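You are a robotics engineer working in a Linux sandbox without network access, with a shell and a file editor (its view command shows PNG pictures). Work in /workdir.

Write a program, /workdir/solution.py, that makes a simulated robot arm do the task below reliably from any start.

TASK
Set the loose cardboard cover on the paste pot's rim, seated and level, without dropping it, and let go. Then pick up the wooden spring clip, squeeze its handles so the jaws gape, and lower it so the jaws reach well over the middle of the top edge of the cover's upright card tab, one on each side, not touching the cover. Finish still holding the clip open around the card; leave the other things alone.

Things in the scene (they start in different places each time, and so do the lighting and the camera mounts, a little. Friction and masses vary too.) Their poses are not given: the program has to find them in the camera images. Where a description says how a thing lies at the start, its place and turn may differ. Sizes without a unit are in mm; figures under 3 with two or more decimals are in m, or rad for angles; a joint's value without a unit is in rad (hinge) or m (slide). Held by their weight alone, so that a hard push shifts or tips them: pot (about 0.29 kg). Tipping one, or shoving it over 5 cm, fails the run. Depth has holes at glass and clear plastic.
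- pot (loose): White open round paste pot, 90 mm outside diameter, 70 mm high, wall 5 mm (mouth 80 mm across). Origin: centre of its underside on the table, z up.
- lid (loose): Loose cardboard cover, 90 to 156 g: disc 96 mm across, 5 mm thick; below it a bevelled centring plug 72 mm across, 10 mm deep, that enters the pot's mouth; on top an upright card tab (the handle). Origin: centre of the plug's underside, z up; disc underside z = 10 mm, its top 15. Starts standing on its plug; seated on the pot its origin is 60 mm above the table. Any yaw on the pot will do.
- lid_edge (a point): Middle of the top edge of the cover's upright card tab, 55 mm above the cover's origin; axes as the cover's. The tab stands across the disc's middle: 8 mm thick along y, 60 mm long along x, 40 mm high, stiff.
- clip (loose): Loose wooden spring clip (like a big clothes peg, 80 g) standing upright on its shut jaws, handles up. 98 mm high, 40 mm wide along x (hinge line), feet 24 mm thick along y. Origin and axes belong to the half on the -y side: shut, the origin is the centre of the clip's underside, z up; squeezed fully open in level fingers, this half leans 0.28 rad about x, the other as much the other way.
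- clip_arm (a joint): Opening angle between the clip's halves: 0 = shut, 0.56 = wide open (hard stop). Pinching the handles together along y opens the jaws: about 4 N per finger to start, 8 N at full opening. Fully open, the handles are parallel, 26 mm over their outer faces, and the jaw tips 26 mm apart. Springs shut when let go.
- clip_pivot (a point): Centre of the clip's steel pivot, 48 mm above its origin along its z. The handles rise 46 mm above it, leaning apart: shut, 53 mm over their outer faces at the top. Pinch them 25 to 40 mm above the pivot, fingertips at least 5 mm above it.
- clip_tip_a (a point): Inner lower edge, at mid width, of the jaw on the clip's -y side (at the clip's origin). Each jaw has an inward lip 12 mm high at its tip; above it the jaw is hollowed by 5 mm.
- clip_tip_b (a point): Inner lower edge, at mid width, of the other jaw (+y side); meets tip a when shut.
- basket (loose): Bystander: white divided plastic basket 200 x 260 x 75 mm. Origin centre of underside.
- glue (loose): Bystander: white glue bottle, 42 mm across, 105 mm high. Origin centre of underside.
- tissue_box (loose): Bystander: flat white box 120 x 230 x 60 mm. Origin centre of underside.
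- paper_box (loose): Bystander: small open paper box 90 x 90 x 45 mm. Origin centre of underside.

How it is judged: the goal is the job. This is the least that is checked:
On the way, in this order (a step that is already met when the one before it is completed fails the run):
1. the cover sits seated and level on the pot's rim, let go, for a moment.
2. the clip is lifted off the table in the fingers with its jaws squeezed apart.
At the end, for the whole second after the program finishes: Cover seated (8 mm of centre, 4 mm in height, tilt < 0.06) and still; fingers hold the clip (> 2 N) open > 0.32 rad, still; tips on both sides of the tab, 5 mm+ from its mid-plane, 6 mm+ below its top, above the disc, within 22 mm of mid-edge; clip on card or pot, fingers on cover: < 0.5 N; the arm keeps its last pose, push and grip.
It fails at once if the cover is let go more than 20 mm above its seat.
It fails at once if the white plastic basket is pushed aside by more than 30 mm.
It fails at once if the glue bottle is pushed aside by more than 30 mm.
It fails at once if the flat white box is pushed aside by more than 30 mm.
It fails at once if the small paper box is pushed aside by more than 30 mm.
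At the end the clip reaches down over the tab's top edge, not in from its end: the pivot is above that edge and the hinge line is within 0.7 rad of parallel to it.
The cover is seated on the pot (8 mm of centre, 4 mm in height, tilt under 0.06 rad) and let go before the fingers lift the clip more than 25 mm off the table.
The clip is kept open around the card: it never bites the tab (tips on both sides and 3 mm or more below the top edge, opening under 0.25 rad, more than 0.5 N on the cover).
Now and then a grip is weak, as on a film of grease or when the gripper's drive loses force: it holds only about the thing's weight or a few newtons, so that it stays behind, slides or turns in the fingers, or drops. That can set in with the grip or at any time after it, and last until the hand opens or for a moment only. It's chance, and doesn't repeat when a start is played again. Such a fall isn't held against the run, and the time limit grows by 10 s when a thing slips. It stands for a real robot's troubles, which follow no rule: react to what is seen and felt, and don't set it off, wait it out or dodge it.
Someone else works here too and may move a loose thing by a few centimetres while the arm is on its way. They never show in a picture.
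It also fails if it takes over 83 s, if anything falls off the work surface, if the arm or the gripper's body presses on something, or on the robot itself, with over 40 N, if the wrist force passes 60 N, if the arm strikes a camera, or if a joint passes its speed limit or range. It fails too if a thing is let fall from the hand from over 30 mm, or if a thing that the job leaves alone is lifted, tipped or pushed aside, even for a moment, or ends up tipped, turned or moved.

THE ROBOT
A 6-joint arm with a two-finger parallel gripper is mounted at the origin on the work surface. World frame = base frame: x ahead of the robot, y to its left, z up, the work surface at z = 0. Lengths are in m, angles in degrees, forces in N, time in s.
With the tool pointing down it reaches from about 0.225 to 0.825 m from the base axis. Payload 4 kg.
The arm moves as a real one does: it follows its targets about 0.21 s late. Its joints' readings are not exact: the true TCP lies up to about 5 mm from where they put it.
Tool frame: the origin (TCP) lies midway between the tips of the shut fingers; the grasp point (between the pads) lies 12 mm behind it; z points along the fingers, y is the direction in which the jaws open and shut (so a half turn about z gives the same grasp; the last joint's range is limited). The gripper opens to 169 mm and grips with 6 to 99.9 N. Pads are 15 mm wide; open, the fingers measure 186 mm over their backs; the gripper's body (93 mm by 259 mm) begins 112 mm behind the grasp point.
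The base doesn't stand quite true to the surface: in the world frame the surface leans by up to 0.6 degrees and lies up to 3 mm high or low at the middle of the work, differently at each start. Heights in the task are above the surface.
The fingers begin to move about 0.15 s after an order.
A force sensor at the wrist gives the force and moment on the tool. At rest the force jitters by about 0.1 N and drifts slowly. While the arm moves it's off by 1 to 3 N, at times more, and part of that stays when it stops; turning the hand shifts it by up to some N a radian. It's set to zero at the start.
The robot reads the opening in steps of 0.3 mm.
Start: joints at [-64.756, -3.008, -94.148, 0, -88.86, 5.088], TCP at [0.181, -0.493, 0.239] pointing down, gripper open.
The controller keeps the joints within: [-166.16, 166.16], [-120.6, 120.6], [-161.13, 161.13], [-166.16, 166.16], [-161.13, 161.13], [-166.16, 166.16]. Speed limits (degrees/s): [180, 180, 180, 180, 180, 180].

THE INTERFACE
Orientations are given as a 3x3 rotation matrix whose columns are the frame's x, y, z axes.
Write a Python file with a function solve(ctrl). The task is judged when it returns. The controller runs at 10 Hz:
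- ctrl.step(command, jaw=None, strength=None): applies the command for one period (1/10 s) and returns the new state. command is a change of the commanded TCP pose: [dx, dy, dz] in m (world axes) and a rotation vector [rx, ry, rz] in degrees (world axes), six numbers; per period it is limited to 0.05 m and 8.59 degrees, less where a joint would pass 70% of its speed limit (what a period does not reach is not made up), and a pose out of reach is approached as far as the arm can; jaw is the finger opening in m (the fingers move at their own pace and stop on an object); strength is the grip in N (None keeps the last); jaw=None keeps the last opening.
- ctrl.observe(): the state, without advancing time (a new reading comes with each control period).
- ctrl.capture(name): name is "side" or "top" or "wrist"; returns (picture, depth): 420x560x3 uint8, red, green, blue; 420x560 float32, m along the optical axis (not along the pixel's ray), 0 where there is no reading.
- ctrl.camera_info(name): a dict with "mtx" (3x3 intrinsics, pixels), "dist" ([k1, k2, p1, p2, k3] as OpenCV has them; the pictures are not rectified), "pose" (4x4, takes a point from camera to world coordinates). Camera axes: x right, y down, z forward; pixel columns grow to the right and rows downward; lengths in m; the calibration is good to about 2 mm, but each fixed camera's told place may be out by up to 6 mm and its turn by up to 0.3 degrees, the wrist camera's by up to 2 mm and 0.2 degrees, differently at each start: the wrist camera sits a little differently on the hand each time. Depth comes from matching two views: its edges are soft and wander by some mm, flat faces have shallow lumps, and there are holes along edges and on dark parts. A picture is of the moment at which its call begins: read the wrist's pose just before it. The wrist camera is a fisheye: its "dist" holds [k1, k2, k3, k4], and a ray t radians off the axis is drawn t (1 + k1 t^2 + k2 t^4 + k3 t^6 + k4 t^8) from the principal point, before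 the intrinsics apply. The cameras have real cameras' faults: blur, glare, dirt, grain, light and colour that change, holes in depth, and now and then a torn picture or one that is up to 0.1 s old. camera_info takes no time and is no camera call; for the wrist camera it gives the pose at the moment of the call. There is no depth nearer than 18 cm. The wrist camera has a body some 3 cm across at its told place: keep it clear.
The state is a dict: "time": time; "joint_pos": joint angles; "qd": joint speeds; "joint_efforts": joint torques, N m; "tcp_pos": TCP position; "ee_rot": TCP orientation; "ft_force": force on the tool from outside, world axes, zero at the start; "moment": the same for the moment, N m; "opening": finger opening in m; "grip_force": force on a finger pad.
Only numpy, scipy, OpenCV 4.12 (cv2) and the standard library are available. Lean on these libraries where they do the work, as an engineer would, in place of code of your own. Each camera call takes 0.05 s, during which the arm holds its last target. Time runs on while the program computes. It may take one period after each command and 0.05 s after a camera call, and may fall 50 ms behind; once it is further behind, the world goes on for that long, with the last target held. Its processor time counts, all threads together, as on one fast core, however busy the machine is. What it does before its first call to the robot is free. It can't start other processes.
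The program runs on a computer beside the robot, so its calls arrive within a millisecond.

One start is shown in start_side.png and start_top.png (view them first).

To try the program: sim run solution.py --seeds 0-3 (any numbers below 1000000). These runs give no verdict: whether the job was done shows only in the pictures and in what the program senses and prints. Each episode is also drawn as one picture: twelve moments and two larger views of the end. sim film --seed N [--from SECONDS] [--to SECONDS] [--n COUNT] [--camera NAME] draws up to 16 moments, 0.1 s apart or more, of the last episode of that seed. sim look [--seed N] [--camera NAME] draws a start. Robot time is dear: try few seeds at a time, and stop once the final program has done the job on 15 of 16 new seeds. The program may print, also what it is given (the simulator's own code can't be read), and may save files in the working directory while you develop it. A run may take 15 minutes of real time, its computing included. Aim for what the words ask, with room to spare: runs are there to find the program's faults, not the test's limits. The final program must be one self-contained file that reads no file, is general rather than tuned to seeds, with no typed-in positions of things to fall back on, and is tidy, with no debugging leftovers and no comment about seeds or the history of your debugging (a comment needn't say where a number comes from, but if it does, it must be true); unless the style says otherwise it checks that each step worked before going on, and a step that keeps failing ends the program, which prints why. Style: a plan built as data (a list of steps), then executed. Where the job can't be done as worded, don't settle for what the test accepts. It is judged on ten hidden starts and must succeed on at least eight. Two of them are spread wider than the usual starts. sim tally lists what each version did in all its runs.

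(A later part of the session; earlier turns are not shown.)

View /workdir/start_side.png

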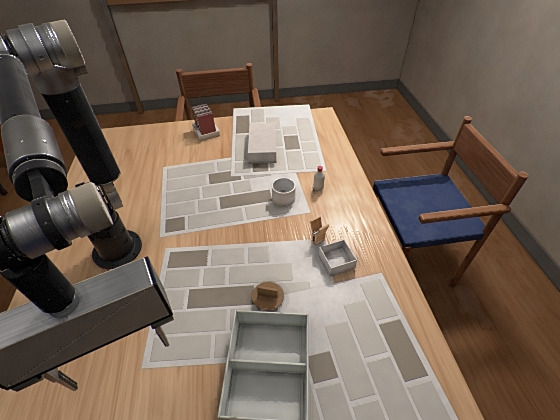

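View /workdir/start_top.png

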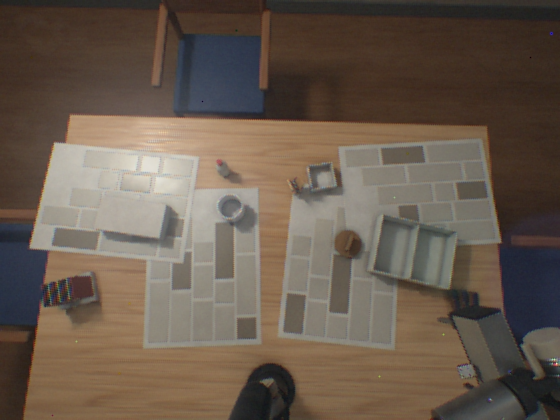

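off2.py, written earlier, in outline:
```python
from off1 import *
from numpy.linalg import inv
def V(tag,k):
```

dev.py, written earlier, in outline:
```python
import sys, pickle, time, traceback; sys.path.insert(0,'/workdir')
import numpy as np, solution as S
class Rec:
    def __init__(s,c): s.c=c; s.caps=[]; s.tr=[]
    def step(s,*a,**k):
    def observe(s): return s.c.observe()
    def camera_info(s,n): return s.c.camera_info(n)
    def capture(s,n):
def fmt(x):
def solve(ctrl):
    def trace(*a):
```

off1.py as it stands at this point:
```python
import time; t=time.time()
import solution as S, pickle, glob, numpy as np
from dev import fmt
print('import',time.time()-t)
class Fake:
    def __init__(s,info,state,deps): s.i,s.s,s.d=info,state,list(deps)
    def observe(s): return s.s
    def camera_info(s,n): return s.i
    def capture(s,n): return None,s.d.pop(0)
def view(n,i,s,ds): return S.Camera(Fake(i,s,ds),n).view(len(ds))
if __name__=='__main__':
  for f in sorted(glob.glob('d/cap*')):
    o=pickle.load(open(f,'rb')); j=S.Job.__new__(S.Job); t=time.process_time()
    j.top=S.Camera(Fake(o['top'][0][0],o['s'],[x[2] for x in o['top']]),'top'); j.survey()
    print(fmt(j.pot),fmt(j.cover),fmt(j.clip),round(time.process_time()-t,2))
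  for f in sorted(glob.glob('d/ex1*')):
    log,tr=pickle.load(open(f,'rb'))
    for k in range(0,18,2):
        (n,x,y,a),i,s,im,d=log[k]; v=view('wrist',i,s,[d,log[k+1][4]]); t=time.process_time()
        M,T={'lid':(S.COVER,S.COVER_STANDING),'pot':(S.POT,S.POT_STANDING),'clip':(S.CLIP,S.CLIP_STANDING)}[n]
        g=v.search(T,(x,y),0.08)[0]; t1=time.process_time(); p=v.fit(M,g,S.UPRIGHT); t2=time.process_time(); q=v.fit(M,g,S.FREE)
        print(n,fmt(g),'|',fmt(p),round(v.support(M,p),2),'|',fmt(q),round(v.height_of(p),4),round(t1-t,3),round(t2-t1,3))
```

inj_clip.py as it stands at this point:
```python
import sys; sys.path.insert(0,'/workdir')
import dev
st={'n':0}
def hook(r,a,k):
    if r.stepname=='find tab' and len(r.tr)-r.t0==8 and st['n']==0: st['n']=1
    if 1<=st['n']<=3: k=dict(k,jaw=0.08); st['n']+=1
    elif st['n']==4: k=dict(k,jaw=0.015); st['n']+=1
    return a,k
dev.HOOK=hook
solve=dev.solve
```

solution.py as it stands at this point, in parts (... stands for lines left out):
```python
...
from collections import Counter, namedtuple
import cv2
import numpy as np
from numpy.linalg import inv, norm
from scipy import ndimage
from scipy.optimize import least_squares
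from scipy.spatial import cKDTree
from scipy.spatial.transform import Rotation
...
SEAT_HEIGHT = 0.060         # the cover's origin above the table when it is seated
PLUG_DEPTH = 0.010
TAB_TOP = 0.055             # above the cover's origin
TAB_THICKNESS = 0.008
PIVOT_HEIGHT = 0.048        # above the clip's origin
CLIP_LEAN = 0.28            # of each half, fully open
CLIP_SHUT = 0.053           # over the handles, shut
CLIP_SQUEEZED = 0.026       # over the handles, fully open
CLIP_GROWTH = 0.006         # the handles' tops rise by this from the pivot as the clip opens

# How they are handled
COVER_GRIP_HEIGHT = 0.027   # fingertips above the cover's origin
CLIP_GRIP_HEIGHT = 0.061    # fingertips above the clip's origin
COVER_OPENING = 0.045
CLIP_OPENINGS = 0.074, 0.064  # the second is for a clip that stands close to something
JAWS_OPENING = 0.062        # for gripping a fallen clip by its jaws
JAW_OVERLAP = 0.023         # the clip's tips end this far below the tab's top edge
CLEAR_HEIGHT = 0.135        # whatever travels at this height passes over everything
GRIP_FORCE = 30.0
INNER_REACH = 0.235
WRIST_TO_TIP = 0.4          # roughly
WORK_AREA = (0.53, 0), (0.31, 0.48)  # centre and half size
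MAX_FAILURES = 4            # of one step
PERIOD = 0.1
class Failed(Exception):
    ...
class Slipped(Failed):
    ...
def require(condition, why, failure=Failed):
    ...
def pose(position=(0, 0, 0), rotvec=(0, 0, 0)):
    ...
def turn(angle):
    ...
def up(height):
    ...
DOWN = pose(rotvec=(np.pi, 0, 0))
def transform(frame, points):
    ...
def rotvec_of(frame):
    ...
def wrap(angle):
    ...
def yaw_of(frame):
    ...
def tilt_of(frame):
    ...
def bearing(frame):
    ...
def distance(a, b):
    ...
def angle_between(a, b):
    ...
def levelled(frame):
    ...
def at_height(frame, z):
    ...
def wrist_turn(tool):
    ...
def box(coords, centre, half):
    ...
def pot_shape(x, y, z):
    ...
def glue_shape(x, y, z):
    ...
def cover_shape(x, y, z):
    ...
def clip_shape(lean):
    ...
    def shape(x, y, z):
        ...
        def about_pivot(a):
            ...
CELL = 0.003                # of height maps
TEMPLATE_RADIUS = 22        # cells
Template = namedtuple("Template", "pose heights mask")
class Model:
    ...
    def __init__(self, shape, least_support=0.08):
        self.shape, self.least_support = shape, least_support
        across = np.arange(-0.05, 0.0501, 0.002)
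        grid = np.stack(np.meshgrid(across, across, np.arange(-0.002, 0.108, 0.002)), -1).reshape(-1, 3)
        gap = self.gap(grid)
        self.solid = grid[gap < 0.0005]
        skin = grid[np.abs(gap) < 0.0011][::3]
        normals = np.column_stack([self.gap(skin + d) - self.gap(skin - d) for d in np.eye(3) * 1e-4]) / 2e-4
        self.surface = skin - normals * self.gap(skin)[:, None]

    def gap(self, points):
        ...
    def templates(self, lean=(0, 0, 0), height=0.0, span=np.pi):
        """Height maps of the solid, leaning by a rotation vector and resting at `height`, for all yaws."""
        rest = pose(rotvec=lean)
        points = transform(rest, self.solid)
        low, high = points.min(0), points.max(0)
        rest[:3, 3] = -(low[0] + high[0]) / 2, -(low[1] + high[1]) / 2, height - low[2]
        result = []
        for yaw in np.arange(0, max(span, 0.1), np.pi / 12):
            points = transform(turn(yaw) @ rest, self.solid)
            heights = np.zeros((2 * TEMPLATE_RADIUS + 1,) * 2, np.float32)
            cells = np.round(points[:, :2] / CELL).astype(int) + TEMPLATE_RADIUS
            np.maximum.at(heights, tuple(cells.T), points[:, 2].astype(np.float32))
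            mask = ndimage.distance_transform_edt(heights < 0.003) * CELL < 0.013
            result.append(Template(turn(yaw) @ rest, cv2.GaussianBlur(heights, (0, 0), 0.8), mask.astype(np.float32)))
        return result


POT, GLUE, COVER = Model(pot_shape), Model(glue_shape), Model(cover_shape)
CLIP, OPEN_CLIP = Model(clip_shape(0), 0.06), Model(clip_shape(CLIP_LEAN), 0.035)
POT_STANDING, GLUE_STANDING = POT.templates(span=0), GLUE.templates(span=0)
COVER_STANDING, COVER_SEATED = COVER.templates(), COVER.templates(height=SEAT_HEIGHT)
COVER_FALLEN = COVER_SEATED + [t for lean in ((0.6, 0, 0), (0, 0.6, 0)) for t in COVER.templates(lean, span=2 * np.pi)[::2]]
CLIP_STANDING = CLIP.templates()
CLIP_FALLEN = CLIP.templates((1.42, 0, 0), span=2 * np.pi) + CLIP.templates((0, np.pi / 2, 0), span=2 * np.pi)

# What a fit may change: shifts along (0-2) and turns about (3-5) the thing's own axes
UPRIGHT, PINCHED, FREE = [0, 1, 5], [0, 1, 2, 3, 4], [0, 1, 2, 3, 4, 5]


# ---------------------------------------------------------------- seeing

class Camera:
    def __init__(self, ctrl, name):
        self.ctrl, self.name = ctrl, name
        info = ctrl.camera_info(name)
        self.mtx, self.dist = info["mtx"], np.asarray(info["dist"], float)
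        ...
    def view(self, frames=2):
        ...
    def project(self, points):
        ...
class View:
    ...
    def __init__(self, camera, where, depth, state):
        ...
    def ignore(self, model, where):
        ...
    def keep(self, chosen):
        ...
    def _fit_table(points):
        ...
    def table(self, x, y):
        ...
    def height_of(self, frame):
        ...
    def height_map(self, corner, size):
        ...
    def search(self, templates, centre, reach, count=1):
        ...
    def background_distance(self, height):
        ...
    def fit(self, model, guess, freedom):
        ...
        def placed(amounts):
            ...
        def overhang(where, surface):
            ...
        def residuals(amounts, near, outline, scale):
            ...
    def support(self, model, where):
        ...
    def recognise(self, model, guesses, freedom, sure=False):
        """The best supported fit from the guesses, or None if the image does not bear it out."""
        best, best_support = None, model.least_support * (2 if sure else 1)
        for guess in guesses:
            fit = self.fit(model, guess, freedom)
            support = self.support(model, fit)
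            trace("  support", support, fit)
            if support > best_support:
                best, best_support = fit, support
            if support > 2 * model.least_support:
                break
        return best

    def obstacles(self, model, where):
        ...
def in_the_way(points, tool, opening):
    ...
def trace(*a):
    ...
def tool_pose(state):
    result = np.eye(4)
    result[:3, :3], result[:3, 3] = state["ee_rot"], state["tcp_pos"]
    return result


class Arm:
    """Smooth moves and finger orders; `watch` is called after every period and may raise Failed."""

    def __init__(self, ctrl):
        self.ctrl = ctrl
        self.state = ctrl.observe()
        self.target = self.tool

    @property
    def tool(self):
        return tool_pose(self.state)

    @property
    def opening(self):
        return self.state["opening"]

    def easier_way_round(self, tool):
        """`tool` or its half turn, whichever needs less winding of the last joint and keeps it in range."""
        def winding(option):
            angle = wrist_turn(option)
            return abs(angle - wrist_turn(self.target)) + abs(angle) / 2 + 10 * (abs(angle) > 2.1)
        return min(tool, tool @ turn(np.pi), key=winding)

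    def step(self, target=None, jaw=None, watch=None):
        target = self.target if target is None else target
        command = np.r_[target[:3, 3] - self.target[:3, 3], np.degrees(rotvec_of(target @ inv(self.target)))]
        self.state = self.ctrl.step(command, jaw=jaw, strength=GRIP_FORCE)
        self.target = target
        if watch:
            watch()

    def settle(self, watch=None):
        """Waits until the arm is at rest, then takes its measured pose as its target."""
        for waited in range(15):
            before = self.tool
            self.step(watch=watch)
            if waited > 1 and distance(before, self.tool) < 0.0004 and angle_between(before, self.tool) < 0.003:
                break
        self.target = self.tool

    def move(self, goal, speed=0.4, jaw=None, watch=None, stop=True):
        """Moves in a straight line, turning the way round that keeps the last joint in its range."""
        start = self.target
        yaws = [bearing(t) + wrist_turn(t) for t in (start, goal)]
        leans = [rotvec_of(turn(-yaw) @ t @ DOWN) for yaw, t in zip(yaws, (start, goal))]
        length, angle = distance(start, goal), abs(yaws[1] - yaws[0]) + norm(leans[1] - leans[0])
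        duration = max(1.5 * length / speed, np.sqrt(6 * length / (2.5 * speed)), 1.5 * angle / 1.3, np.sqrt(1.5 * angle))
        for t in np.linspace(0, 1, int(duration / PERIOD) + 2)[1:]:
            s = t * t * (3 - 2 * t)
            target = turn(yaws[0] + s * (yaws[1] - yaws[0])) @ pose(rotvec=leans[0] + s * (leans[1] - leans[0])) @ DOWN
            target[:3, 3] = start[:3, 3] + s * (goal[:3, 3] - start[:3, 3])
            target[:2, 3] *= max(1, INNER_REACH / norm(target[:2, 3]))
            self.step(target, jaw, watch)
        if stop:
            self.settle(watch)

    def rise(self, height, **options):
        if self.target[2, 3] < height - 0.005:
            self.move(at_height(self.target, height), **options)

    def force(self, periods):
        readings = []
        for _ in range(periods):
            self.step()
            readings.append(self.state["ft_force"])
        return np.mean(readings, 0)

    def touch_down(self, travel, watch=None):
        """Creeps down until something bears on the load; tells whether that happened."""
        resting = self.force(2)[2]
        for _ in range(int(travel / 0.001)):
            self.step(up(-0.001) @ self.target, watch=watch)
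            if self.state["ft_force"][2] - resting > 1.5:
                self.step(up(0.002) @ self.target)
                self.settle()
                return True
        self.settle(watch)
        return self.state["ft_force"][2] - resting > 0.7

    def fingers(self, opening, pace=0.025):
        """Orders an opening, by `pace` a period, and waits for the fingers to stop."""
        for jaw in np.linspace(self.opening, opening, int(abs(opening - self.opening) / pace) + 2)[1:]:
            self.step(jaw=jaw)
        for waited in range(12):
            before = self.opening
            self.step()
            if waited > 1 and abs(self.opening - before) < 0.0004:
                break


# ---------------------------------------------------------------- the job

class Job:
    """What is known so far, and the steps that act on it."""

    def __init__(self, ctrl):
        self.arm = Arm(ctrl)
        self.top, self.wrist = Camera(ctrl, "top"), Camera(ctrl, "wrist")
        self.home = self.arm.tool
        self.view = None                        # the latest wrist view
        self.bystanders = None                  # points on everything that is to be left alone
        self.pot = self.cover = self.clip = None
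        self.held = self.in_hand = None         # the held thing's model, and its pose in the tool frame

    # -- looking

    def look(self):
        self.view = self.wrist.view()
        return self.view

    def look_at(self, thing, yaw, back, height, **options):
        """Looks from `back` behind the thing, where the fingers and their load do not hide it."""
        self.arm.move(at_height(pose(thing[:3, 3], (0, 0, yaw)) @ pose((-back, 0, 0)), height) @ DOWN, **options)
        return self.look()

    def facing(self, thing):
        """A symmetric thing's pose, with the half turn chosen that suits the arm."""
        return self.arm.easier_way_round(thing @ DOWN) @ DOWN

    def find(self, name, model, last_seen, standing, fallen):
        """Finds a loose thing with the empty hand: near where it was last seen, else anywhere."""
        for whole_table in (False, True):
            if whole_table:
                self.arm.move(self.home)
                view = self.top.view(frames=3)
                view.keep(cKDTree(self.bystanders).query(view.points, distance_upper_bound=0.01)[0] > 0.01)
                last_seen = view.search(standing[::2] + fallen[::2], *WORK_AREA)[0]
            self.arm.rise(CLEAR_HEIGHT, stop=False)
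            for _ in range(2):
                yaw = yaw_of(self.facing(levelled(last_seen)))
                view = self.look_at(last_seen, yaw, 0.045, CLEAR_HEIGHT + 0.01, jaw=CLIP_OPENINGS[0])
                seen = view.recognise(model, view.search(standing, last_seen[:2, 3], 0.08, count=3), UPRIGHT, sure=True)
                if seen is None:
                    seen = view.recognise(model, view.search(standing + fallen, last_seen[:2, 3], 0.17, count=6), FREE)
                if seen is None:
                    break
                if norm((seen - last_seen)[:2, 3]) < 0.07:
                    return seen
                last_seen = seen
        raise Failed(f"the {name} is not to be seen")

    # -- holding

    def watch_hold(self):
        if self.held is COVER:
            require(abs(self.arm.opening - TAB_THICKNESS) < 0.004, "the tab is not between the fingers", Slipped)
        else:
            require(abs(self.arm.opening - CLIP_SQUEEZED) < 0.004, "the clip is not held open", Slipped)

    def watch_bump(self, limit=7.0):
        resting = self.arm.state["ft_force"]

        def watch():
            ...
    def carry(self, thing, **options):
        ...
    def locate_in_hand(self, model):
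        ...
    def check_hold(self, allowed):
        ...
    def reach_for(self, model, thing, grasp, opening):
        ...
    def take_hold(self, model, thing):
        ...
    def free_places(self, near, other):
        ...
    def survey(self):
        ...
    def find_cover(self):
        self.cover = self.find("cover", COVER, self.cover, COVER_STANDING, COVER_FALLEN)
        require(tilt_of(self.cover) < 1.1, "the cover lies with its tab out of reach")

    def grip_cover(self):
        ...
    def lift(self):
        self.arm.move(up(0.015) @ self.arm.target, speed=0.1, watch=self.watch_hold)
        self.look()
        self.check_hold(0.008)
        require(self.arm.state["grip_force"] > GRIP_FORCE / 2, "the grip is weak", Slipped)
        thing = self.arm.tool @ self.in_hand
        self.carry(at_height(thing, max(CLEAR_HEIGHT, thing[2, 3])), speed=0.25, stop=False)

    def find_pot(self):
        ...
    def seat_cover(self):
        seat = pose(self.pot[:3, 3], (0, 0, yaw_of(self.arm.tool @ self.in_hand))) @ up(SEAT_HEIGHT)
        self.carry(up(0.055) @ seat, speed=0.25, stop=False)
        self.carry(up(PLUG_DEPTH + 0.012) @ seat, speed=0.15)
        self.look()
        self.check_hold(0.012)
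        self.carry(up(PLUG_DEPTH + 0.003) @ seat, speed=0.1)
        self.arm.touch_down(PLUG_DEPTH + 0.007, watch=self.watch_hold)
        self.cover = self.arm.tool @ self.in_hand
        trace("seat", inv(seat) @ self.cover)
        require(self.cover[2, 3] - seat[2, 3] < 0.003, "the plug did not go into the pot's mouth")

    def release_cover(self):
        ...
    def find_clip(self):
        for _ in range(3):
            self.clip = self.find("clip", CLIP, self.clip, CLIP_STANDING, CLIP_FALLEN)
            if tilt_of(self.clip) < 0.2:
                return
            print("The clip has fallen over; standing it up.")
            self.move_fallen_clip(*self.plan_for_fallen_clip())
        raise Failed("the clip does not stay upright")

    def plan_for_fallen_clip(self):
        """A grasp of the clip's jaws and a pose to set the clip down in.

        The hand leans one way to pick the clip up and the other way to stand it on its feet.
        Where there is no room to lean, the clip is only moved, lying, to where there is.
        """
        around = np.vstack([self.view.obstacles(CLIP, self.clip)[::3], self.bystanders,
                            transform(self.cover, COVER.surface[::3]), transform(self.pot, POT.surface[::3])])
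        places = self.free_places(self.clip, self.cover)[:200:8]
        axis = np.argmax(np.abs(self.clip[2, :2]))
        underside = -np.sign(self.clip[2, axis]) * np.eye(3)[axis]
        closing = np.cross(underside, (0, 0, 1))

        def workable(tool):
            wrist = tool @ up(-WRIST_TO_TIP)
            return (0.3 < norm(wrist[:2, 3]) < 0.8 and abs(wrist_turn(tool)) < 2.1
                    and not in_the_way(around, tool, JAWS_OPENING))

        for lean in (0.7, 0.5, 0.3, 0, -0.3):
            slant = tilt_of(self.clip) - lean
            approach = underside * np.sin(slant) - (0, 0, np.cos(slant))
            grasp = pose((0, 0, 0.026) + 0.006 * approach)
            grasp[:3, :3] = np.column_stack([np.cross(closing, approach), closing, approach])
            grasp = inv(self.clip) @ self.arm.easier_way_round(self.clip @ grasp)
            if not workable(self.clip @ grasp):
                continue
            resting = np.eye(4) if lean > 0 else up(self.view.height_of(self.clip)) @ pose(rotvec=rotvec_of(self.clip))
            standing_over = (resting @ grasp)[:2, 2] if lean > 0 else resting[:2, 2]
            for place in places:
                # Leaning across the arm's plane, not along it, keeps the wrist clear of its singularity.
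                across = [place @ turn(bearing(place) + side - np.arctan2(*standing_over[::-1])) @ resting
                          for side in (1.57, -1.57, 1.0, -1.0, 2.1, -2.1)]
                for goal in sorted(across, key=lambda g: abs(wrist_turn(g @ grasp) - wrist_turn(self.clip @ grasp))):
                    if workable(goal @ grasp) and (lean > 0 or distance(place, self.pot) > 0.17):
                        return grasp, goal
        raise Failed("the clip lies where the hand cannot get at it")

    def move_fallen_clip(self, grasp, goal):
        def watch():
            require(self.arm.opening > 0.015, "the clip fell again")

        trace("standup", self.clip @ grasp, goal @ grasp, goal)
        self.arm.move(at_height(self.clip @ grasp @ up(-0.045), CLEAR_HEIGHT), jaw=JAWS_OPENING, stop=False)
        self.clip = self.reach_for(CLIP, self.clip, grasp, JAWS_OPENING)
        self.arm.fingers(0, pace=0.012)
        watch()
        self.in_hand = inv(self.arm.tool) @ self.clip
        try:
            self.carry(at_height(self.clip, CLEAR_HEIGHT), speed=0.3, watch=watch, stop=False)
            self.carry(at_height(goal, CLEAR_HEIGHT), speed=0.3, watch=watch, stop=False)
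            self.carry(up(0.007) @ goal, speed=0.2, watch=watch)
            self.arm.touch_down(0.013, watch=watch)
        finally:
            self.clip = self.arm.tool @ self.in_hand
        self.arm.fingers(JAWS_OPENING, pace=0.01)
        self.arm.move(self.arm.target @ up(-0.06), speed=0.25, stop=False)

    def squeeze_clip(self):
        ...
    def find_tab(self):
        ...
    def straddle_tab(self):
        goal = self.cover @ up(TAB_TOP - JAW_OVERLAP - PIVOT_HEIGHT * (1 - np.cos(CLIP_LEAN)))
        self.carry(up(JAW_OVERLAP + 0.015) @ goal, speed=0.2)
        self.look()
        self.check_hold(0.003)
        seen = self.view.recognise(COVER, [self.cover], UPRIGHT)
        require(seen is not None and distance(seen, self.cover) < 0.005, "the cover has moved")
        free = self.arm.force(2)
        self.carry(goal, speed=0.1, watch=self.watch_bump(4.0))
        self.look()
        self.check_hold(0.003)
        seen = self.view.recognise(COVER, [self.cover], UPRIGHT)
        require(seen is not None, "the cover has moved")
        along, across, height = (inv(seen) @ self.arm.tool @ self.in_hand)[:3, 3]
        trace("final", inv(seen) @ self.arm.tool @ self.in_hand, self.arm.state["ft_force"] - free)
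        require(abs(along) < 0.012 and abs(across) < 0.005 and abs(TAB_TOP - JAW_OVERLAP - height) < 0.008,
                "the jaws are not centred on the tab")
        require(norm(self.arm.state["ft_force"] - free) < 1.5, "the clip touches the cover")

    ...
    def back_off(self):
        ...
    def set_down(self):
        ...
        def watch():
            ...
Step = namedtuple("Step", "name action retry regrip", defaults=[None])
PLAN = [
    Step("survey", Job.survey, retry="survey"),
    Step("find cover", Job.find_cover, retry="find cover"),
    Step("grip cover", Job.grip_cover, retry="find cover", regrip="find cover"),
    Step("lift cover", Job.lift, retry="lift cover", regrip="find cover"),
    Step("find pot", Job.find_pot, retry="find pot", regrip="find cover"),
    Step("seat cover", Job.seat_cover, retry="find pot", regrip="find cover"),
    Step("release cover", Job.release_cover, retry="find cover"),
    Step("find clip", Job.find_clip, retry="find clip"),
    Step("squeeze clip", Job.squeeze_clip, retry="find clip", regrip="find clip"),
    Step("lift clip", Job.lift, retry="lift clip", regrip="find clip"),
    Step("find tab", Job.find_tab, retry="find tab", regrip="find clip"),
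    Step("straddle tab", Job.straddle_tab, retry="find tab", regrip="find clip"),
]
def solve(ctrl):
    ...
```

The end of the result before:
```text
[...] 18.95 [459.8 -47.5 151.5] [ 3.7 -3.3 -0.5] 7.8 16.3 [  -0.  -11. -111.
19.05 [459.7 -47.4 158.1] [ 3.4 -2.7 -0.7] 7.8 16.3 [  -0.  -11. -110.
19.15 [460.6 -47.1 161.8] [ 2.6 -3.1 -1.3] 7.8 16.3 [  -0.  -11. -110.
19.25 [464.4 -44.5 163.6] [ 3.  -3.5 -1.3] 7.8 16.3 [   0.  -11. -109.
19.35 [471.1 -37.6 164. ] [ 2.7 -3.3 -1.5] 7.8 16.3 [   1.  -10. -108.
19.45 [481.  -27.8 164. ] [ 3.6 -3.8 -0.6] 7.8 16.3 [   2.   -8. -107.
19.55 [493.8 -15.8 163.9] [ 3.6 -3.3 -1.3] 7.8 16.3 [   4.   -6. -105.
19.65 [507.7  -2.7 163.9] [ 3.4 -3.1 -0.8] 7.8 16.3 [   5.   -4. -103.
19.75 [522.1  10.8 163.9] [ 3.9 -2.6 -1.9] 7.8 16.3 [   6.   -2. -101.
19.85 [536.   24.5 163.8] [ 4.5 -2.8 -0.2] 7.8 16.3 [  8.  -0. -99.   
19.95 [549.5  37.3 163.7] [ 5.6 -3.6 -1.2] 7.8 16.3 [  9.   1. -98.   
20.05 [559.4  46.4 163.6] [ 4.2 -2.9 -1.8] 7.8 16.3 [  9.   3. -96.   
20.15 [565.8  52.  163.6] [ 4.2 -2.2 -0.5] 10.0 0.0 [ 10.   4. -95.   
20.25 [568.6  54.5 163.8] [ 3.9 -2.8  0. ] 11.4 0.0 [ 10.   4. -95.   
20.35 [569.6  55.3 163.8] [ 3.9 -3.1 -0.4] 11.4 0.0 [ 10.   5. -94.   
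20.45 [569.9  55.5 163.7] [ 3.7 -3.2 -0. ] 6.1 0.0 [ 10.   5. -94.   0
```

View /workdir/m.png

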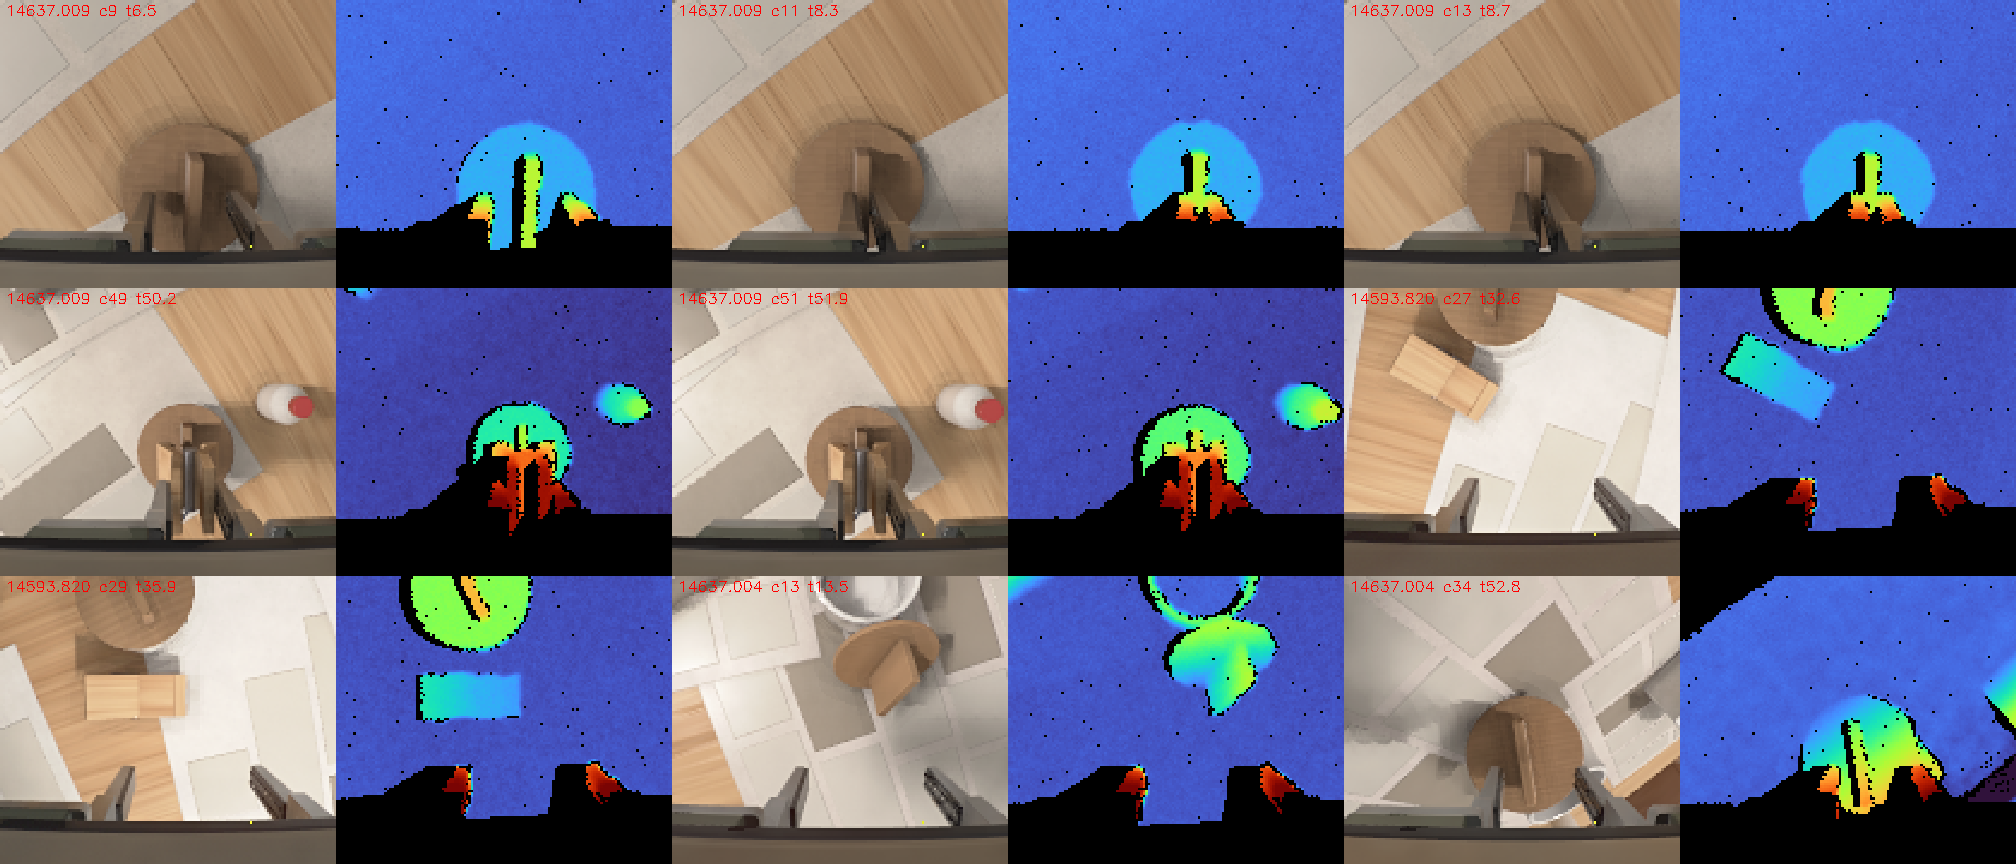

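```bash
cd /workdir; python3 - <<'E'
s=open('solution.py').read()
def rep(a,b):
    global s
    assert s.count(a)==1,(s.count(a),a)
    s=s.replace(a,b)
a=s.index("COVER_FALLEN ="); b=s.index("# What a fit may change")
s=s[:a]+'''CLIP_STANDING = CLIP.templates()
# One group of templates for each way a thing may come to rest after a fall
COVER_FALLEN = [COVER_STANDING, COVER_SEATED] + [
    COVER.templates(lean * np.array(axis), span=2 * np.pi)[::2]
    for lean in (0.45, 0.9) for axis in ((1, 0, 0), (0.7, 0.7, 0), (0.7, -0.7, 0), (0, 1, 0))]
CLIP_FALLEN = [CLIP_STANDING] + [CLIP.templates(lean, span=2 * np.pi) for lean in ((1.42, 0, 0), (0, np.pi / 2, 0))]

'''+s[b:]
rep("UPRIGHT, PINCHED, FREE = [0, 1, 5],","SLIDING, UPRIGHT, PINCHED, FREE = [0, 1], [0, 1, 5],")
rep('''            support = self.support(model, fit)
''','''            support = self.support(model, fit)
            if -0.3 < support < 2 * model.least_support and len(freedom) > 3:
                fit = self.fit(model, fit, freedom)
                support = self.support(model, fit)
''')
a=s.index("    def find(self"); b=s.index("    # -- holding")
s=s[:a]+'''    def find(self, model, last_seen, standing, fallen):
        """Finds a loose thing near where it was last seen, with the hand empty; None if it is not there."""
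        self.arm.rise(CLEAR_HEIGHT, stop=False)
        for _ in range(2):
            place = last_seen[:2, 3]
            yaw = yaw_of(self.facing(levelled(last_seen)))
            view = self.look_at(last_seen, yaw, 0.045, CLEAR_HEIGHT + 0.01, jaw=CLIP_OPENINGS[0])
            view.keep((norm(view.points[:, :2] - self.pot[:2, 3], axis=1) > 0.048) | (model is COVER))
            seen = view.recognise(model, view.search(standing, place, 0.08, count=3), UPRIGHT, sure=True)
            if seen is None:
                guesses = [guess for group in fallen for guess in view.search(group, place, 0.16, count=2)]
                guesses.sort(key=lambda guess: -view.support(model, guess))
                seen = view.recognise(model, guesses[:8], FREE)
            if seen is None or norm(seen[:2, 3] - place) < 0.07:
                break
            last_seen = seen
        return seen

    def find_anywhere(self, model, last_seen, standing, fallen):
        """As `find`, but failing that it withdraws the arm and lets the top camera suggest other places."""
        seen = self.find(model, last_seen, standing, fallen)
        if seen is None:
            self.arm.move(self.home)
            view = self.top.view(frames=3)
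            for _ in range(3):
                view.keep(norm(view.points[:, :2] - last_seen[:2, 3], axis=1) > 0.05)
                last_seen = view.search([t for group in fallen[:4] for t in group[::2]], *WORK_AREA)[0]
                seen = self.find(model, last_seen, standing, fallen)
                if seen is not None:
                    break
        require(seen is not None, "it is nowhere to be seen")
        return seen

'''+s[b:]
rep('self.find("cover", COVER,','self.find_anywhere(COVER,')
rep('self.find("clip", CLIP,','self.find_anywhere(CLIP,')
rep('''            require(abs(self.arm.opening - CLIP_SQUEEZED) < 0.004, "the clip is not held open", Slipped)
''','''            require(abs(self.arm.opening - CLIP_SQUEEZED) < 0.004, "the clip is not held open", Slipped)
            self.check_grip_force()

    def check_grip_force(self):
        require(self.arm.state["grip_force"] > 0.7 * GRIP_FORCE, "the grip is weak", Slipped)
''')
rep('''        require(self.arm.state["grip_force"] > GRIP_FORCE / 2, "the grip is weak", Slipped)
''','''        self.check_grip_force()
''')
rep('''        self.arm.touch_down(PLUG_DEPTH + 0.007, watch=self.watch_hold)
''','''        require(self.arm.touch_down(PLUG_DEPTH + 0.009, watch=self.watch_hold), "the cover did not meet the rim")
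''')
rep('''        seen = self.view.recognise(COVER, [self.cover], UPRIGHT)
        require(seen is not None and''','''        seen = self.view.recognise(COVER, [self.cover], SLIDING)
        require(seen is not None and''')
rep('''        seen = self.view.recognise(COVER, [self.cover], UPRIGHT)
''','''        seen = self.view.recognise(COVER, [self.cover], SLIDING)
''')
a=s.index("    def plan_for_fallen_clip"); b=s.index("    def move_fallen_clip")
s=s[:a]+'''    def plan_for_fallen_clip(self):
        """A grasp of the fallen clip, the opening for it and a pose to set the clip down in.

        The hand leans one way to pick the clip up by its jaws and the other way to stand it on its feet.
        Where there is no room for that, the clip is only moved, lying, to where there is.
        """
        around = np.vstack([self.view.obstacles(CLIP, self.clip)[::3], self.bystanders,
                            transform(self.cover, COVER.surface[::3]), transform(self.pot, POT.surface[::3])])
        places = [p for p in self.free_places(self.clip, self.cover)[:250:8] if distance(p, self.pot) > 0.15]
        lying = up(self.view.height_of(self.clip)) @ pose(rotvec=rotvec_of(self.clip))
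        axis = np.argmax(np.abs(self.clip[2, :2]))
        underside, lengthwise = -np.sign(self.clip[2, axis]) * np.eye(3)[axis], np.eye(3)[2]
        crosswise = np.cross(underside, lengthwise)

        def grasp_at(height, closing, slant):
            approach = underside * np.sin(slant) - lengthwise * np.cos(slant)
            grasp = pose(height * lengthwise + 0.006 * approach)
            grasp[:3, :3] = np.column_stack([np.cross(closing, approach), closing, approach])
            return inv(self.clip) @ self.arm.easier_way_round(self.clip @ grasp)

        def workable(tool, opening):
            wrist = tool @ up(-WRIST_TO_TIP)
            return 0.3 < norm(wrist[:2, 3]) < 0.8 and abs(wrist_turn(tool)) < 2.1 and not in_the_way(around, tool, opening)

        options = [(grasp_at(0.026, crosswise, tilt_of(self.clip) - lean), 0.060, np.eye(4)) for lean in (0.7, 0.5, 0.3)]
        options += [(grasp_at(0.026, crosswise, tilt_of(self.clip)), 0.054, lying),
                    (grasp_at(0.047, lengthwise, np.pi / 2), 0.112, lying)]
        for grasp, opening, resting in options:
            if not workable(self.clip @ grasp, opening):
                continue
            # The hand is to lean across the arm's plane, which keeps the wrist clear of its singularity.
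            lean_x, lean_y = (lying if resting is lying else grasp)[:2, 2]
            for place in places:
                goals = [place @ turn(bearing(place) + side - np.arctan2(lean_y, lean_x)) @ resting
                         for side in (1.3, -1.3, 1.8, -1.8)]
                goals.sort(key=lambda goal: abs(wrist_turn(goal @ grasp) - wrist_turn(self.clip @ grasp)))
                for goal in goals:
                    if workable(goal @ grasp, opening):
                        return grasp, opening, goal
        raise Failed("the clip lies where the hand cannot get at it")

'''+s[b:]
rep("def move_fallen_clip(self, grasp, goal)","def move_fallen_clip(self, grasp, opening, goal)")
rep("JAWS_OPENING = 0.062        # for gripping a fallen clip by its jaws\n","")
s=s.replace("JAWS_OPENING","opening")
open('solution.py','w').write(s)
E
cat > off7.py <<'E'
from off2 import *
import dev
# survey margins
def costs(v,T,area,n=2):
    out=[]; import copy; v=copy.copy(v)
    for _ in range(n):
        margin=S.TEMPLATE_RADIUS; half=np.round(np.divide(area[1],S.CELL)).astype(int)+margin; corner=np.asarray(area[0])-half*S.CELL
        g,seen=v.height_map(corner,tuple(2*half+1)); L=g*g*seen,g*seen,1-seen; best=(9,)
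        for r,h,m in T:
            e=h*h*m; c=sum(S.cv2.filter2D(l,-1,k) for l,k in zip(L,(m,-2*h*m,-.4*e)))[margin:-margin,margin:-margin]/e.sum()+1
            i,j=np.unravel_index(c.argmin(),c.shape); best=min(best,(c.min(),i,j))
        p=corner+(np.array(best[1:])+margin)*S.CELL; out.append(round(float(best[0]),2)); v.keep(np.linalg.norm(v.points[:,:2]-p,axis=1)>0.05)
    return out
for f in sorted(glob.glob('d/cap*')):
    o=pickle.load(open(f,'rb')); v=view('top',o['top'][0][0],o['s'],[x[2] for x in o['top']]); A=S.WORK_AREA
    r=[costs(v,T,A) for T in (S.POT_STANDING,S.COVER_STANDING[::2],S.GLUE_STANDING)]
    v.ignore(S.GLUE,v.search(S.GLUE_STANDING,*A)[0]); print(r,costs(v,S.CLIP_STANDING[::2],A))
for tag,k,M,F,c in (('14637.004',13,S.COVER,S.COVER_FALLEN,(.354,.305)),('14637.004',20,S.COVER,S.COVER_FALLEN,(.354,.305)),('14593.820',27,S.CLIP,S.CLIP_FALLEN,(.55,-.13))):
    v=V(tag,k); t=time.process_time(); S.trace=lambda *a: print(*map(fmt,a))
    g=[x for grp in F for x in v.search(grp,c,0.16,count=2)]; g.sort(key=lambda x:-v.support(M,x)); v.recognise(M,g[:8],S.FREE); print(time.process_time()-t)
E
python3 off7.py
```

```text
import 0.6229939460754395
[[0.4, 0.52], [0.12, 0.43], [0.08, 0.31]] [0.14, 0.37]
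[[0.36, 0.55], [0.11, 0.43], [0.13, 0.28]] [0.14, 0.35]
[[0.41, 0.5], [0.09, 0.35], [0.14, 0.3]] [0.18, 0.38]
[[0.31, 0.52], [0.12, 0.42], [0.14, 0.28]] [0.22, 0.36]
[[0.39, 0.52], [0.07, 0.37], [0.11, 0.23]] [0.21, 0.37]
[[0.36, 0.53], [0.1, 0.36], [0.09, 0.24]] [0.16, 0.4]
[[0.34, 0.53], [0.11, 0.47], [0.1, 0.27]] [0.14, 0.36]
[[0.43, 0.52], [0.09, 0.45], [0.13, 0.36]] [0.14, 0.34]
[[0.26, 0.54], [0.14, 0.33], [0.14, 0.32]] [0.12, 0.38]
[[0.37, 0.52], [0.09, 0.39], [0.13, 0.33]] [0.12, 0.38]
[[0.39, 0.54], [0.1, 0.37], [0.07, 0.33]] [0.13, 0.41]
[[0.35, 0.55], [0.09, 0.4], [0.09, 0.27]] [0.11, 0.39]
[[0.3, 0.57], [0.12, 0.42], [0.1, 0.27]] [0.15, 0.35]
[[0.36, 0.51], [0.12, 0.41], [0.12, 0.29]] [0.1, 0.41]
[[0.28, 0.58], [0.1, 0.41], [0.11, 0.22]] [0.16, 0.36]
[[0.29, 0.56], [0.1, 0.37], [0.07, 0.3]] [0.1, 0.37]
  support 0.3360 p[393.4, 263.5, 44.1] r[-73.4, -15.3, 131.7]
0.5478312099999982
  support 0.3223 p[393.2, 263.1, 44.4] r[-72.9, -14.9, 131.5]
0.5407895770000017
  support 0.2051 p[583.6, -78.8, 18.6] r[17.1, 108.0, 125.9]
0.2821971760000004
```

```bash
cd /workdir; python3 - <<'E'
s=open('solution.py').read()
s=s.replace("        self.solid = grid[gap < 0.0005]\n","        self.solid = grid[gap < 0.0005]\n")
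s=s.replace('''            np.maximum.at(heights, tuple(cells.T), points[:, 2].astype(np.float32))
''','''            np.maximum.at(heights, tuple(cells.T), points[:, 2].astype(np.float32))
            heights = (heights + ndimage.maximum_filter(heights, 3)) / 2    # depth images fatten things
''')
open('solution.py','w').write(s)
E
python3 off7.py; python3 off1.py | tail -18 | cut -c1-100
```

```bash
cd /workdir; sed -i 's/len(r.tr)-r.t0==8/len(r.tr)-r.t0==[8,14,20][int(r.caps[0][1]["pose"][0,3]*1e6)%3]/' inj_clip.py; sim run inj_clip.py --seeds 4,14,15,16 | grep -v 'drawn\|in_hand\|support -' | awk '/seed|peaks|tag|Done|Giv|final/{print;if(/seed/)p=0;next} /step find tab/{p=1} p'
```

```text
import 0.7475862503051758
[[0.21, 0.5], [0.11, 0.43], [0.1, 0.24]] [0.16, 0.37]
[[0.21, 0.56], [0.09, 0.42], [0.12, 0.27]] [0.14, 0.38]
[[0.21, 0.5], [0.11, 0.34], [0.12, 0.22]] [0.19, 0.4]
[[0.23, 0.56], [0.11, 0.39], [0.15, 0.22]] [0.25, 0.4]
[[0.23, 0.52], [0.07, 0.37], [0.11, 0.22]] [0.22, 0.39]
[[0.19, 0.54], [0.1, 0.35], [0.12, 0.18]] [0.17, 0.4]
[[0.21, 0.54], [0.09, 0.46], [0.07, 0.22]] [0.16, 0.39]
[[0.22, 0.55], [0.11, 0.46], [0.16, 0.28]] [0.14, 0.38]
[[0.21, 0.55], [0.08, 0.32], [0.16, 0.25]] [0.15, 0.38]
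[[0.21, 0.53], [0.09, 0.39], [0.13, 0.33]] [0.11, 0.39]
[[0.23, 0.55], [0.13, 0.36], [0.07, 0.29]] [0.12, 0.4]
[[0.23, 0.58], [0.08, 0.4], [0.11, 0.26]] [0.14, 0.38]
[[0.18, 0.57], [0.12, 0.42], [0.1, 0.27]] [0.15, 0.37]
[[0.21, 0.57], [0.11, 0.4], [0.1, 0.3]] [0.11, 0.4]
[[0.23, 0.58], [0.07, 0.42], [0.11, 0.22]] [0.18, 0.39]
[[0.21, 0.57], [0.12, 0.37], [0.09, 0.29]] [0.11, 0.37]
  support 0.3360 p[393.4, 263.5, 44.1] r[-73.4, -15.3, 131.7]
0.5391904570000001
  support 0.3220 p[393.2, 263.0, 44.4] r[-72.9, -15.0, 131.5]
0.5465785749999981
  support 0.2051 p[583.6, -78.8, 18.6] r[17.1, 108.0, 125.9]
0.28136094299999925
lid p[555.0, 135.0, 5.1] r[0.0, 0.0, 135.0] | p[556.7, 134.1, 5.1] r[0.0, 0.0, 134.4] 0.44 | p[557.1
lid p[555.0, 135.0, 5.3] r[0.0, 0.0, 135.0] | p[557.0, 133.1, 5.3] r[0.0, 0.0, 133.1] 0.41 | p[557.1
lid p[555.0, 135.0, 5.1] r[0.0, 0.0, 135.0] | p[557.0, 133.3, 5.1] r[0.0, 0.0, 132.9] 0.44 | p[557.2
pot p[417.0, 273.0, 5.8] r[0.0, 0.0, 0.0] | p[417.7, 274.6, 5.8] r[0.0, 0.0, -0.8] 0.29 | p[417.9, 2
pot p[417.0, 273.0, 6.1] r[0.0, 0.0, 0.0] | p[418.7, 274.2, 6.1] r[0.0, 0.0, -0.1] 0.32 | p[417.9, 2
pot p[417.0, 273.0, 6.3] r[0.0, 0.0, 0.0] | p[417.9, 274.0, 6.3] r[0.0, 0.0, 0.3] 0.31 | p[417.8, 27
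clip p[474.0, -87.0, 4.2] r[0.0, 0.0, 45.0] | p[477.9, -84.9, 4.2] r[0.0, 0.0, 43.9] 0.17 | p[478.2,
clip p[477.0, -87.0, 4.3] r[0.0, 0.0, 45.0] | p[478.2, -85.2, 4.3] r[0.0, 0.0, 44.7] 0.21 | p[478.1,
clip p[477.0, -87.0, 4.7] r[0.0, 0.0, 45.0] | p[478.0, -85.3, 4.7] r[0.0, 0.0, 45.0] 0.17 | p[479.3,
lid p[513.0, -114.0, -0.2] r[0.0, 0.0, 60.0] | p[512.4, -113.6, -0.2] r[0.0, 0.0, 56.2] 0.42 | p[512
lid p[513.0, -114.0, 0.3] r[0.0, 0.0, 60.0] | p[511.9, -114.4, 0.3] r[0.0, 0.0, 56.5] 0.4 | p[511.8,
lid p[513.0, -114.0, 0.5] r[0.0, 0.0, 60.0] | p[512.8, -113.5, 0.5] r[0.0, 0.0, 57.7] 0.41 | p[512.5
pot p[444.0, 330.0, 0.1] r[0.0, 0.0, 0.0] | p[445.2, 331.5, 0.1] r[0.0, 0.0, 0.3] 0.29 | p[444.5, 33
pot p[444.0, 330.0, 0.6] r[0.0, 0.0, 0.0] | p[445.4, 331.3, 0.6] r[0.0, 0.0, 0.4] 0.28 | p[445.5, 32
pot p[447.0, 333.0, 0.7] r[0.0, 0.0, 0.0] | p[446.1, 331.8, 0.7] r[0.0, 0.0, -0.0] 0.33 | p[446.6, 3
clip p[699.0, 159.0, -2.7] r[0.0, 0.0, 75.0] | p[699.0, 157.3, -2.7] r[0.0, 0.0, 75.4] -0.34 | p[699
clip p[699.0, 159.0, -2.3] r[0.0, 0.0, 75.0] | p[699.8, 156.7, -2.3] r[0.0, 0.0, 74.2] -0.28 | p[703
clip p[705.0, 153.0, -2.5] r[0.0, 0.0, 135.0] | p[706.6, 155.4, -2.5] r[0.0, 0.0, 134.9] -0.25 | p[7
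```

```text
seed 4: ran (77.66 s, 0.61 s of it while the program computed)
  peaks (forces smoothed over 0.04 s; joint_speed as a share of its limit): {'wrist_N': 8.42, 'joint_speed': 0.56}
    tag 14848.364
    28.3 c25 o25.6 g30 step find tab
    29.9 s, find tab: the clip is not held open
    30.3 c27 o40.3 g0 set_down True False p[-0.2, 0.7, -90.0] r[-0.0, 0.7, 0.0]
    32.1 c27 o73.9 g0 step find clip
    33.6 c29 o73.9 g0   support 0.2036 p[591.4, -63.0, 18.7] r[17.1, 107.3, 125.3]
    The clip has fallen over; standing it up.
    33.6 c29 o73.9 g0 standup p[606.4, -18.0, 20.0] r[8.8, -1.7, -18.4] p[527.9, -16.2, 20.6] r[8.7, -2.0, -22.2] p[510.0, -60.0, 19.2] r[20.4, 105.2, 122.8]
    35.9 c31 o112.0 g0   support 0.2411 p[592.3, -63.5, 17.6] r[17.4, 107.2, 126.0]
    37.4 c33 o112.0 g0   support 0.2427 p[592.2, -64.1, 17.2] r[18.1, 107.2, 125.5]
    47.3 c35 o73.9 g0   support 0.2098 p[511.2, -58.2, 18.9] r[19.9, 106.4, 125.2]
    The clip has fallen over; standing it up.
    47.3 c35 o73.9 g0 standup p[518.7, -37.7, 18.5] r[-23.6, 35.5, 67.3] p[511.5, -56.4, 29.5] r[24.1, -35.8, 64.8] p[510.0, -60.0, 8.0] r[0.0, 0.0, 157.8]
    51.4 c37 o60.0 g0   support 0.2571 p[510.7, -58.0, 15.8] r[19.7, 105.3, 124.4]
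    52.9 c39 o60.0 g0   support 0.2010 p[511.2, -58.1, 15.4] r[19.7, 105.2, 124.9]
    65.1 c41 o73.9 g0   support 0.1784 p[508.9, -55.6, 8.0] r[0.0, 0.0, 158.6]
    65.1 c41 o73.9 g0 step squeeze clip
    66.3 c43 o73.9 g0   support 0.2046 p[509.5, -56.0, 8.0] r[0.0, -0.0, -22.2]
    67.8 c45 o73.9 g0   support 0.2046 p[509.7, -56.4, 8.0] r[0.0, -0.0, -22.5]
    69.5 c45 o25.6 g30 step lift clip
    70.6 c47 o25.6 g30   support 0.0850 p[508.9, -56.4, 20.9] r[-0.9, 1.0, -22.2]
    71.7 c47 o25.6 g30 step find tab
    73.2 c49 o25.6 g30   support 0.0797 p[609.0, -77.7, 135.8] r[-1.5, 0.5, 9.0]
    73.2 c49 o25.6 g30   support 0.4448 p[678.0, -64.5, 67.8] r[0.0, 0.0, 10.6]
    73.2 c49 o25.6 g30 step straddle tab
    74.7 c51 o25.6 g30   support 0.0854 p[678.2, -64.1, 135.5] r[0.2, -0.2, 10.6]
    74.7 c51 o25.6 g30   support 0.2098 p[677.2, -64.6, 67.8] r[-0.0, -0.0, 10.6]
    76.4 c53 o25.6 g30   support 0.0834 p[678.4, -64.2, 97.8] r[0.3, 0.0, 10.6]
    76.4 c53 o25.6 g30   support 0.2162 p[677.2, -64.9, 67.8] r[-0.0, -0.0, 10.6]
    76.4 c53 o25.6 g30 final p[1.3, 0.4, 30.0] r[0.3, -0.0, 0.0] [0.0591, 0.0251, -0.152]
    Done: the cover is seated and the clip is held open over its tab.
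seed 14: ran (33.47 s, 0.12 s of it while the program computed)
  peaks (forces smoothed over 0.04 s; joint_speed as a share of its limit): {'wrist_N': 8.35, 'joint_speed': 0.35}
    tag 14848.266
    27.0 c25 o25.6 g30 step find tab
    29.0 c27 o25.6 g30   support 0.0964 p[403.6, 161.5, 135.7] r[0.8, -0.3, -31.0]
    29.0 c27 o25.6 g30   support 0.4227 p[464.1, 124.2, 62.3] r[0.0, 0.0, 149.3]
    29.0 c27 o25.6 g30 step straddle tab
    30.5 c29 o25.6 g30   support 0.1013 p[464.0, 124.3, 130.4] r[-0.1, -0.2, -30.7]
    30.5 c29 o25.6 g30   support 0.1580 p[463.8, 124.6, 62.3] r[-0.0, -0.0, -30.7]
    32.2 c31 o25.6 g30   support 0.1009 p[463.7, 124.2, 92.8] r[0.2, 0.8, -30.7]
    32.2 c31 o25.6 g30   support 0.1677 p[463.8, 124.4, 62.3] r[-0.0, -0.0, -30.7]
    32.2 c31 o25.6 g30 final p[0.1, -0.2, 30.4] r[-0.0, 0.8, -0.0] [0.1352, -0.0492, -0.0228]
    Done: the cover is seated and the clip is held open over its tab.
seed 15: ran (68.71 s, 1.66 s of it while the program computed)
  peaks (forces smoothed over 0.04 s; joint_speed as a share of its limit): {'wrist_N': 9.13, 'joint_speed': 0.38}
    tag 14848.085
    27.7 c25 o25.6 g30 step find tab
    28.7 s, find tab: the clip is not held open
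    29.3 c27 o16.7 g0 set_down True False p[0.4, 1.2, -86.8] r[-0.6, 0.6, 0.0]
    31.1 c27 o73.9 g0 step find clip
    32.4 c29 o73.9 g0   support 0.2041 p[420.6, -126.8, 1.4] r[0.0, 0.0, 16.4]
    32.4 c29 o73.9 g0 step squeeze clip
    33.7 c31 o73.9 g0   support 0.1892 p[421.4, -126.9, 1.4] r[-0.0, -0.0, 16.3]
    35.2 c33 o73.9 g0   support 0.1686 p[423.8, -126.4, 1.4] r[-0.0, -0.0, 14.9]
    36.9 c33 o25.6 g30 step lift clip
    37.9 s, lift clip: it has shifted in the fingers
    39.1 c37 o25.6 g30 set_down False False p[-0.1, 0.2, -87.3] r[0.0, -0.0, -0.0]
    42.7 c37 o73.9 g0 step find clip
    44.5 c39 o73.9 g0   support 0.1830 p[419.9, -125.5, 1.4] r[0.0, 0.0, 16.0]
    44.5 c39 o73.9 g0 step squeeze clip
    45.7 c41 o73.9 g0   support 0.2129 p[419.6, -125.9, 1.4] r[-0.0, -0.0, 15.7]
    47.2 c43 o73.9 g0   support 0.1969 p[421.4, -125.3, 1.4] r[-0.0, -0.0, 15.1]
    48.9 c43 o25.6 g30 step lift clip
    49.9 s, lift clip: it has shifted in the fingers
    50.9 c47 o25.6 g30   support 0.0834 p[418.0, -126.3, 18.1] r[-1.1, 2.1, 15.8]
    50.9 c47 o25.6 g30 set_down False True p[-1.5, 0.4, -65.2] r[-0.8, 2.2, 0.1]
    54.2 c47 o73.9 g0 step find clip
    56.1 c49 o73.9 g0   support 0.1769 p[418.4, -125.0, 1.5] r[0.0, 0.0, 16.3]
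    56.1 c49 o73.9 g0 step squeeze clip
    57.3 c51 o73.9 g0   support 0.2077 p[418.5, -125.2, 1.5] r[-0.0, -0.0, 15.4]
    58.8 c53 o73.9 g0   support 0.2190 p[418.9, -125.3, 1.5] r[-0.0, -0.0, 14.6]
    60.5 c53 o25.6 g30 step lift clip
    61.9 c55 o25.6 g30   support 0.1033 p[418.6, -125.1, 16.4] r[-1.3, -0.4, 15.6]
    63.0 c55 o25.6 g30 step find tab
    64.2 c57 o25.6 g30   support 0.0989 p[425.6, -137.4, 135.0] r[-1.2, -0.1, 0.1]
    64.2 c57 o25.6 g30   support 0.4257 p[496.8, -137.6, 61.6] r[0.0, 0.0, 1.4]
    64.2 c57 o25.6 g30 step straddle tab
    65.7 c59 o25.6 g30   support 0.1005 p[496.7, -138.2, 129.6] r[-0.2, 0.3, 1.3]
    65.7 c59 o25.6 g30   support 0.1754 p[495.8, -137.3, 61.6] r[-0.0, -0.0, 1.4]
    67.4 c61 o25.6 g30   support 0.1017 p[497.2, -137.5, 91.9] r[0.1, -0.3, 1.4]
    67.4 c61 o25.6 g30   support 0.1734 p[495.6, -137.2, 61.6] r[-0.0, -0.0, 1.4]
    67.4 c61 o25.6 g30 final p[1.6, -0.4, 30.3] r[0.1, -0.3, 0.0] [-0.0237, 0.027, -0.0477]
    Done: the cover is seated and the clip is held open over its tab.
seed 16: ran (60.85 s, 0.5 s of it while the program computed)
  peaks (forces smoothed over 0.04 s; joint_speed as a share of its limit): {'wrist_N': 10.4, 'joint_speed': 0.4}; upsets: ['lid was moved 20 mm at 2.4 s']
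    tag 14848.503
    27.8 c25 o25.6 g30 step find tab
    28.8 s, find tab: the clip is not held open
    30.8 c25 o73.9 g0 step find clip
    32.1 c27 o73.9 g0   support 0.0021 p[385.4, 48.5, 8.1] r[0.0, 0.0, 105.0]
    32.4 c27 o73.9 g0   support 0.1213 p[455.3, 35.0, 27.3] r[-74.9, 62.2, 79.3]
    The clip has fallen over; standing it up.
    32.4 c27 o73.9 g0 standup p[451.0, 56.7, 24.0] r[-27.9, -33.1, -75.1] p[448.6, 44.2, 29.8] r[29.4, 40.6, -67.5] p[450.0, 40.0, 7.9] r[0.0, 0.0, 108.2]
    34.9 c29 o60.0 g0   support 0.1517 p[453.1, 35.2, 24.1] r[-73.9, 63.0, 78.3]
    36.4 c31 o60.0 g0   support 0.1224 p[452.7, 35.0, 24.2] r[-73.0, 63.7, 77.9]
    47.7 c33 o73.9 g0   support 0.1784 p[447.3, 45.0, 7.8] r[0.0, 0.0, 108.5]
    47.7 c33 o73.9 g0 step squeeze clip
    48.8 c35 o73.9 g0   support 0.2067 p[447.9, 44.2, 7.8] r[-0.0, -0.0, -71.8]
    50.3 c37 o73.9 g0   support 0.2293 p[448.3, 43.6, 7.8] r[-0.0, -0.0, -72.2]
    52.0 c37 o25.6 g30 step lift clip
    53.1 c39 o25.6 g30   support 0.0972 p[447.8, 43.9, 22.1] r[-0.4, 0.3, -71.8]
    54.2 c39 o25.6 g30 step find tab
    56.3 c41 o25.6 g30   support 0.0932 p[558.9, 270.5, 135.4] r[-0.4, 0.4, -25.9]
    56.4 c41 o25.6 g30   support 0.4488 p[621.7, 240.1, 67.2] r[0.0, 0.0, 152.4]
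    56.4 c41 o25.6 g30 step straddle tab
    57.9 c43 o25.6 g30   support 0.0899 p[621.3, 239.7, 135.0] r[-0.3, -0.2, -27.6]
    57.9 c43 o25.6 g30   support 0.1924 p[620.5, 241.4, 67.2] r[-0.0, -0.0, -27.6]
    59.5 c45 o25.6 g30   support 0.0940 p[621.9, 240.1, 97.6] r[-0.1, 0.2, -27.7]
    59.5 c45 o25.6 g30   support 0.2005 p[621.6, 239.7, 67.2] r[-0.0, -0.0, -27.6]
    59.5 c45 o25.6 g30 final p[0.0, 0.5, 30.4] r[-0.1, 0.1, -0.0] [0.265, 0.0023, -0.018]
    Done: the cover is seated and the clip is held open over its tab.
4 run
```

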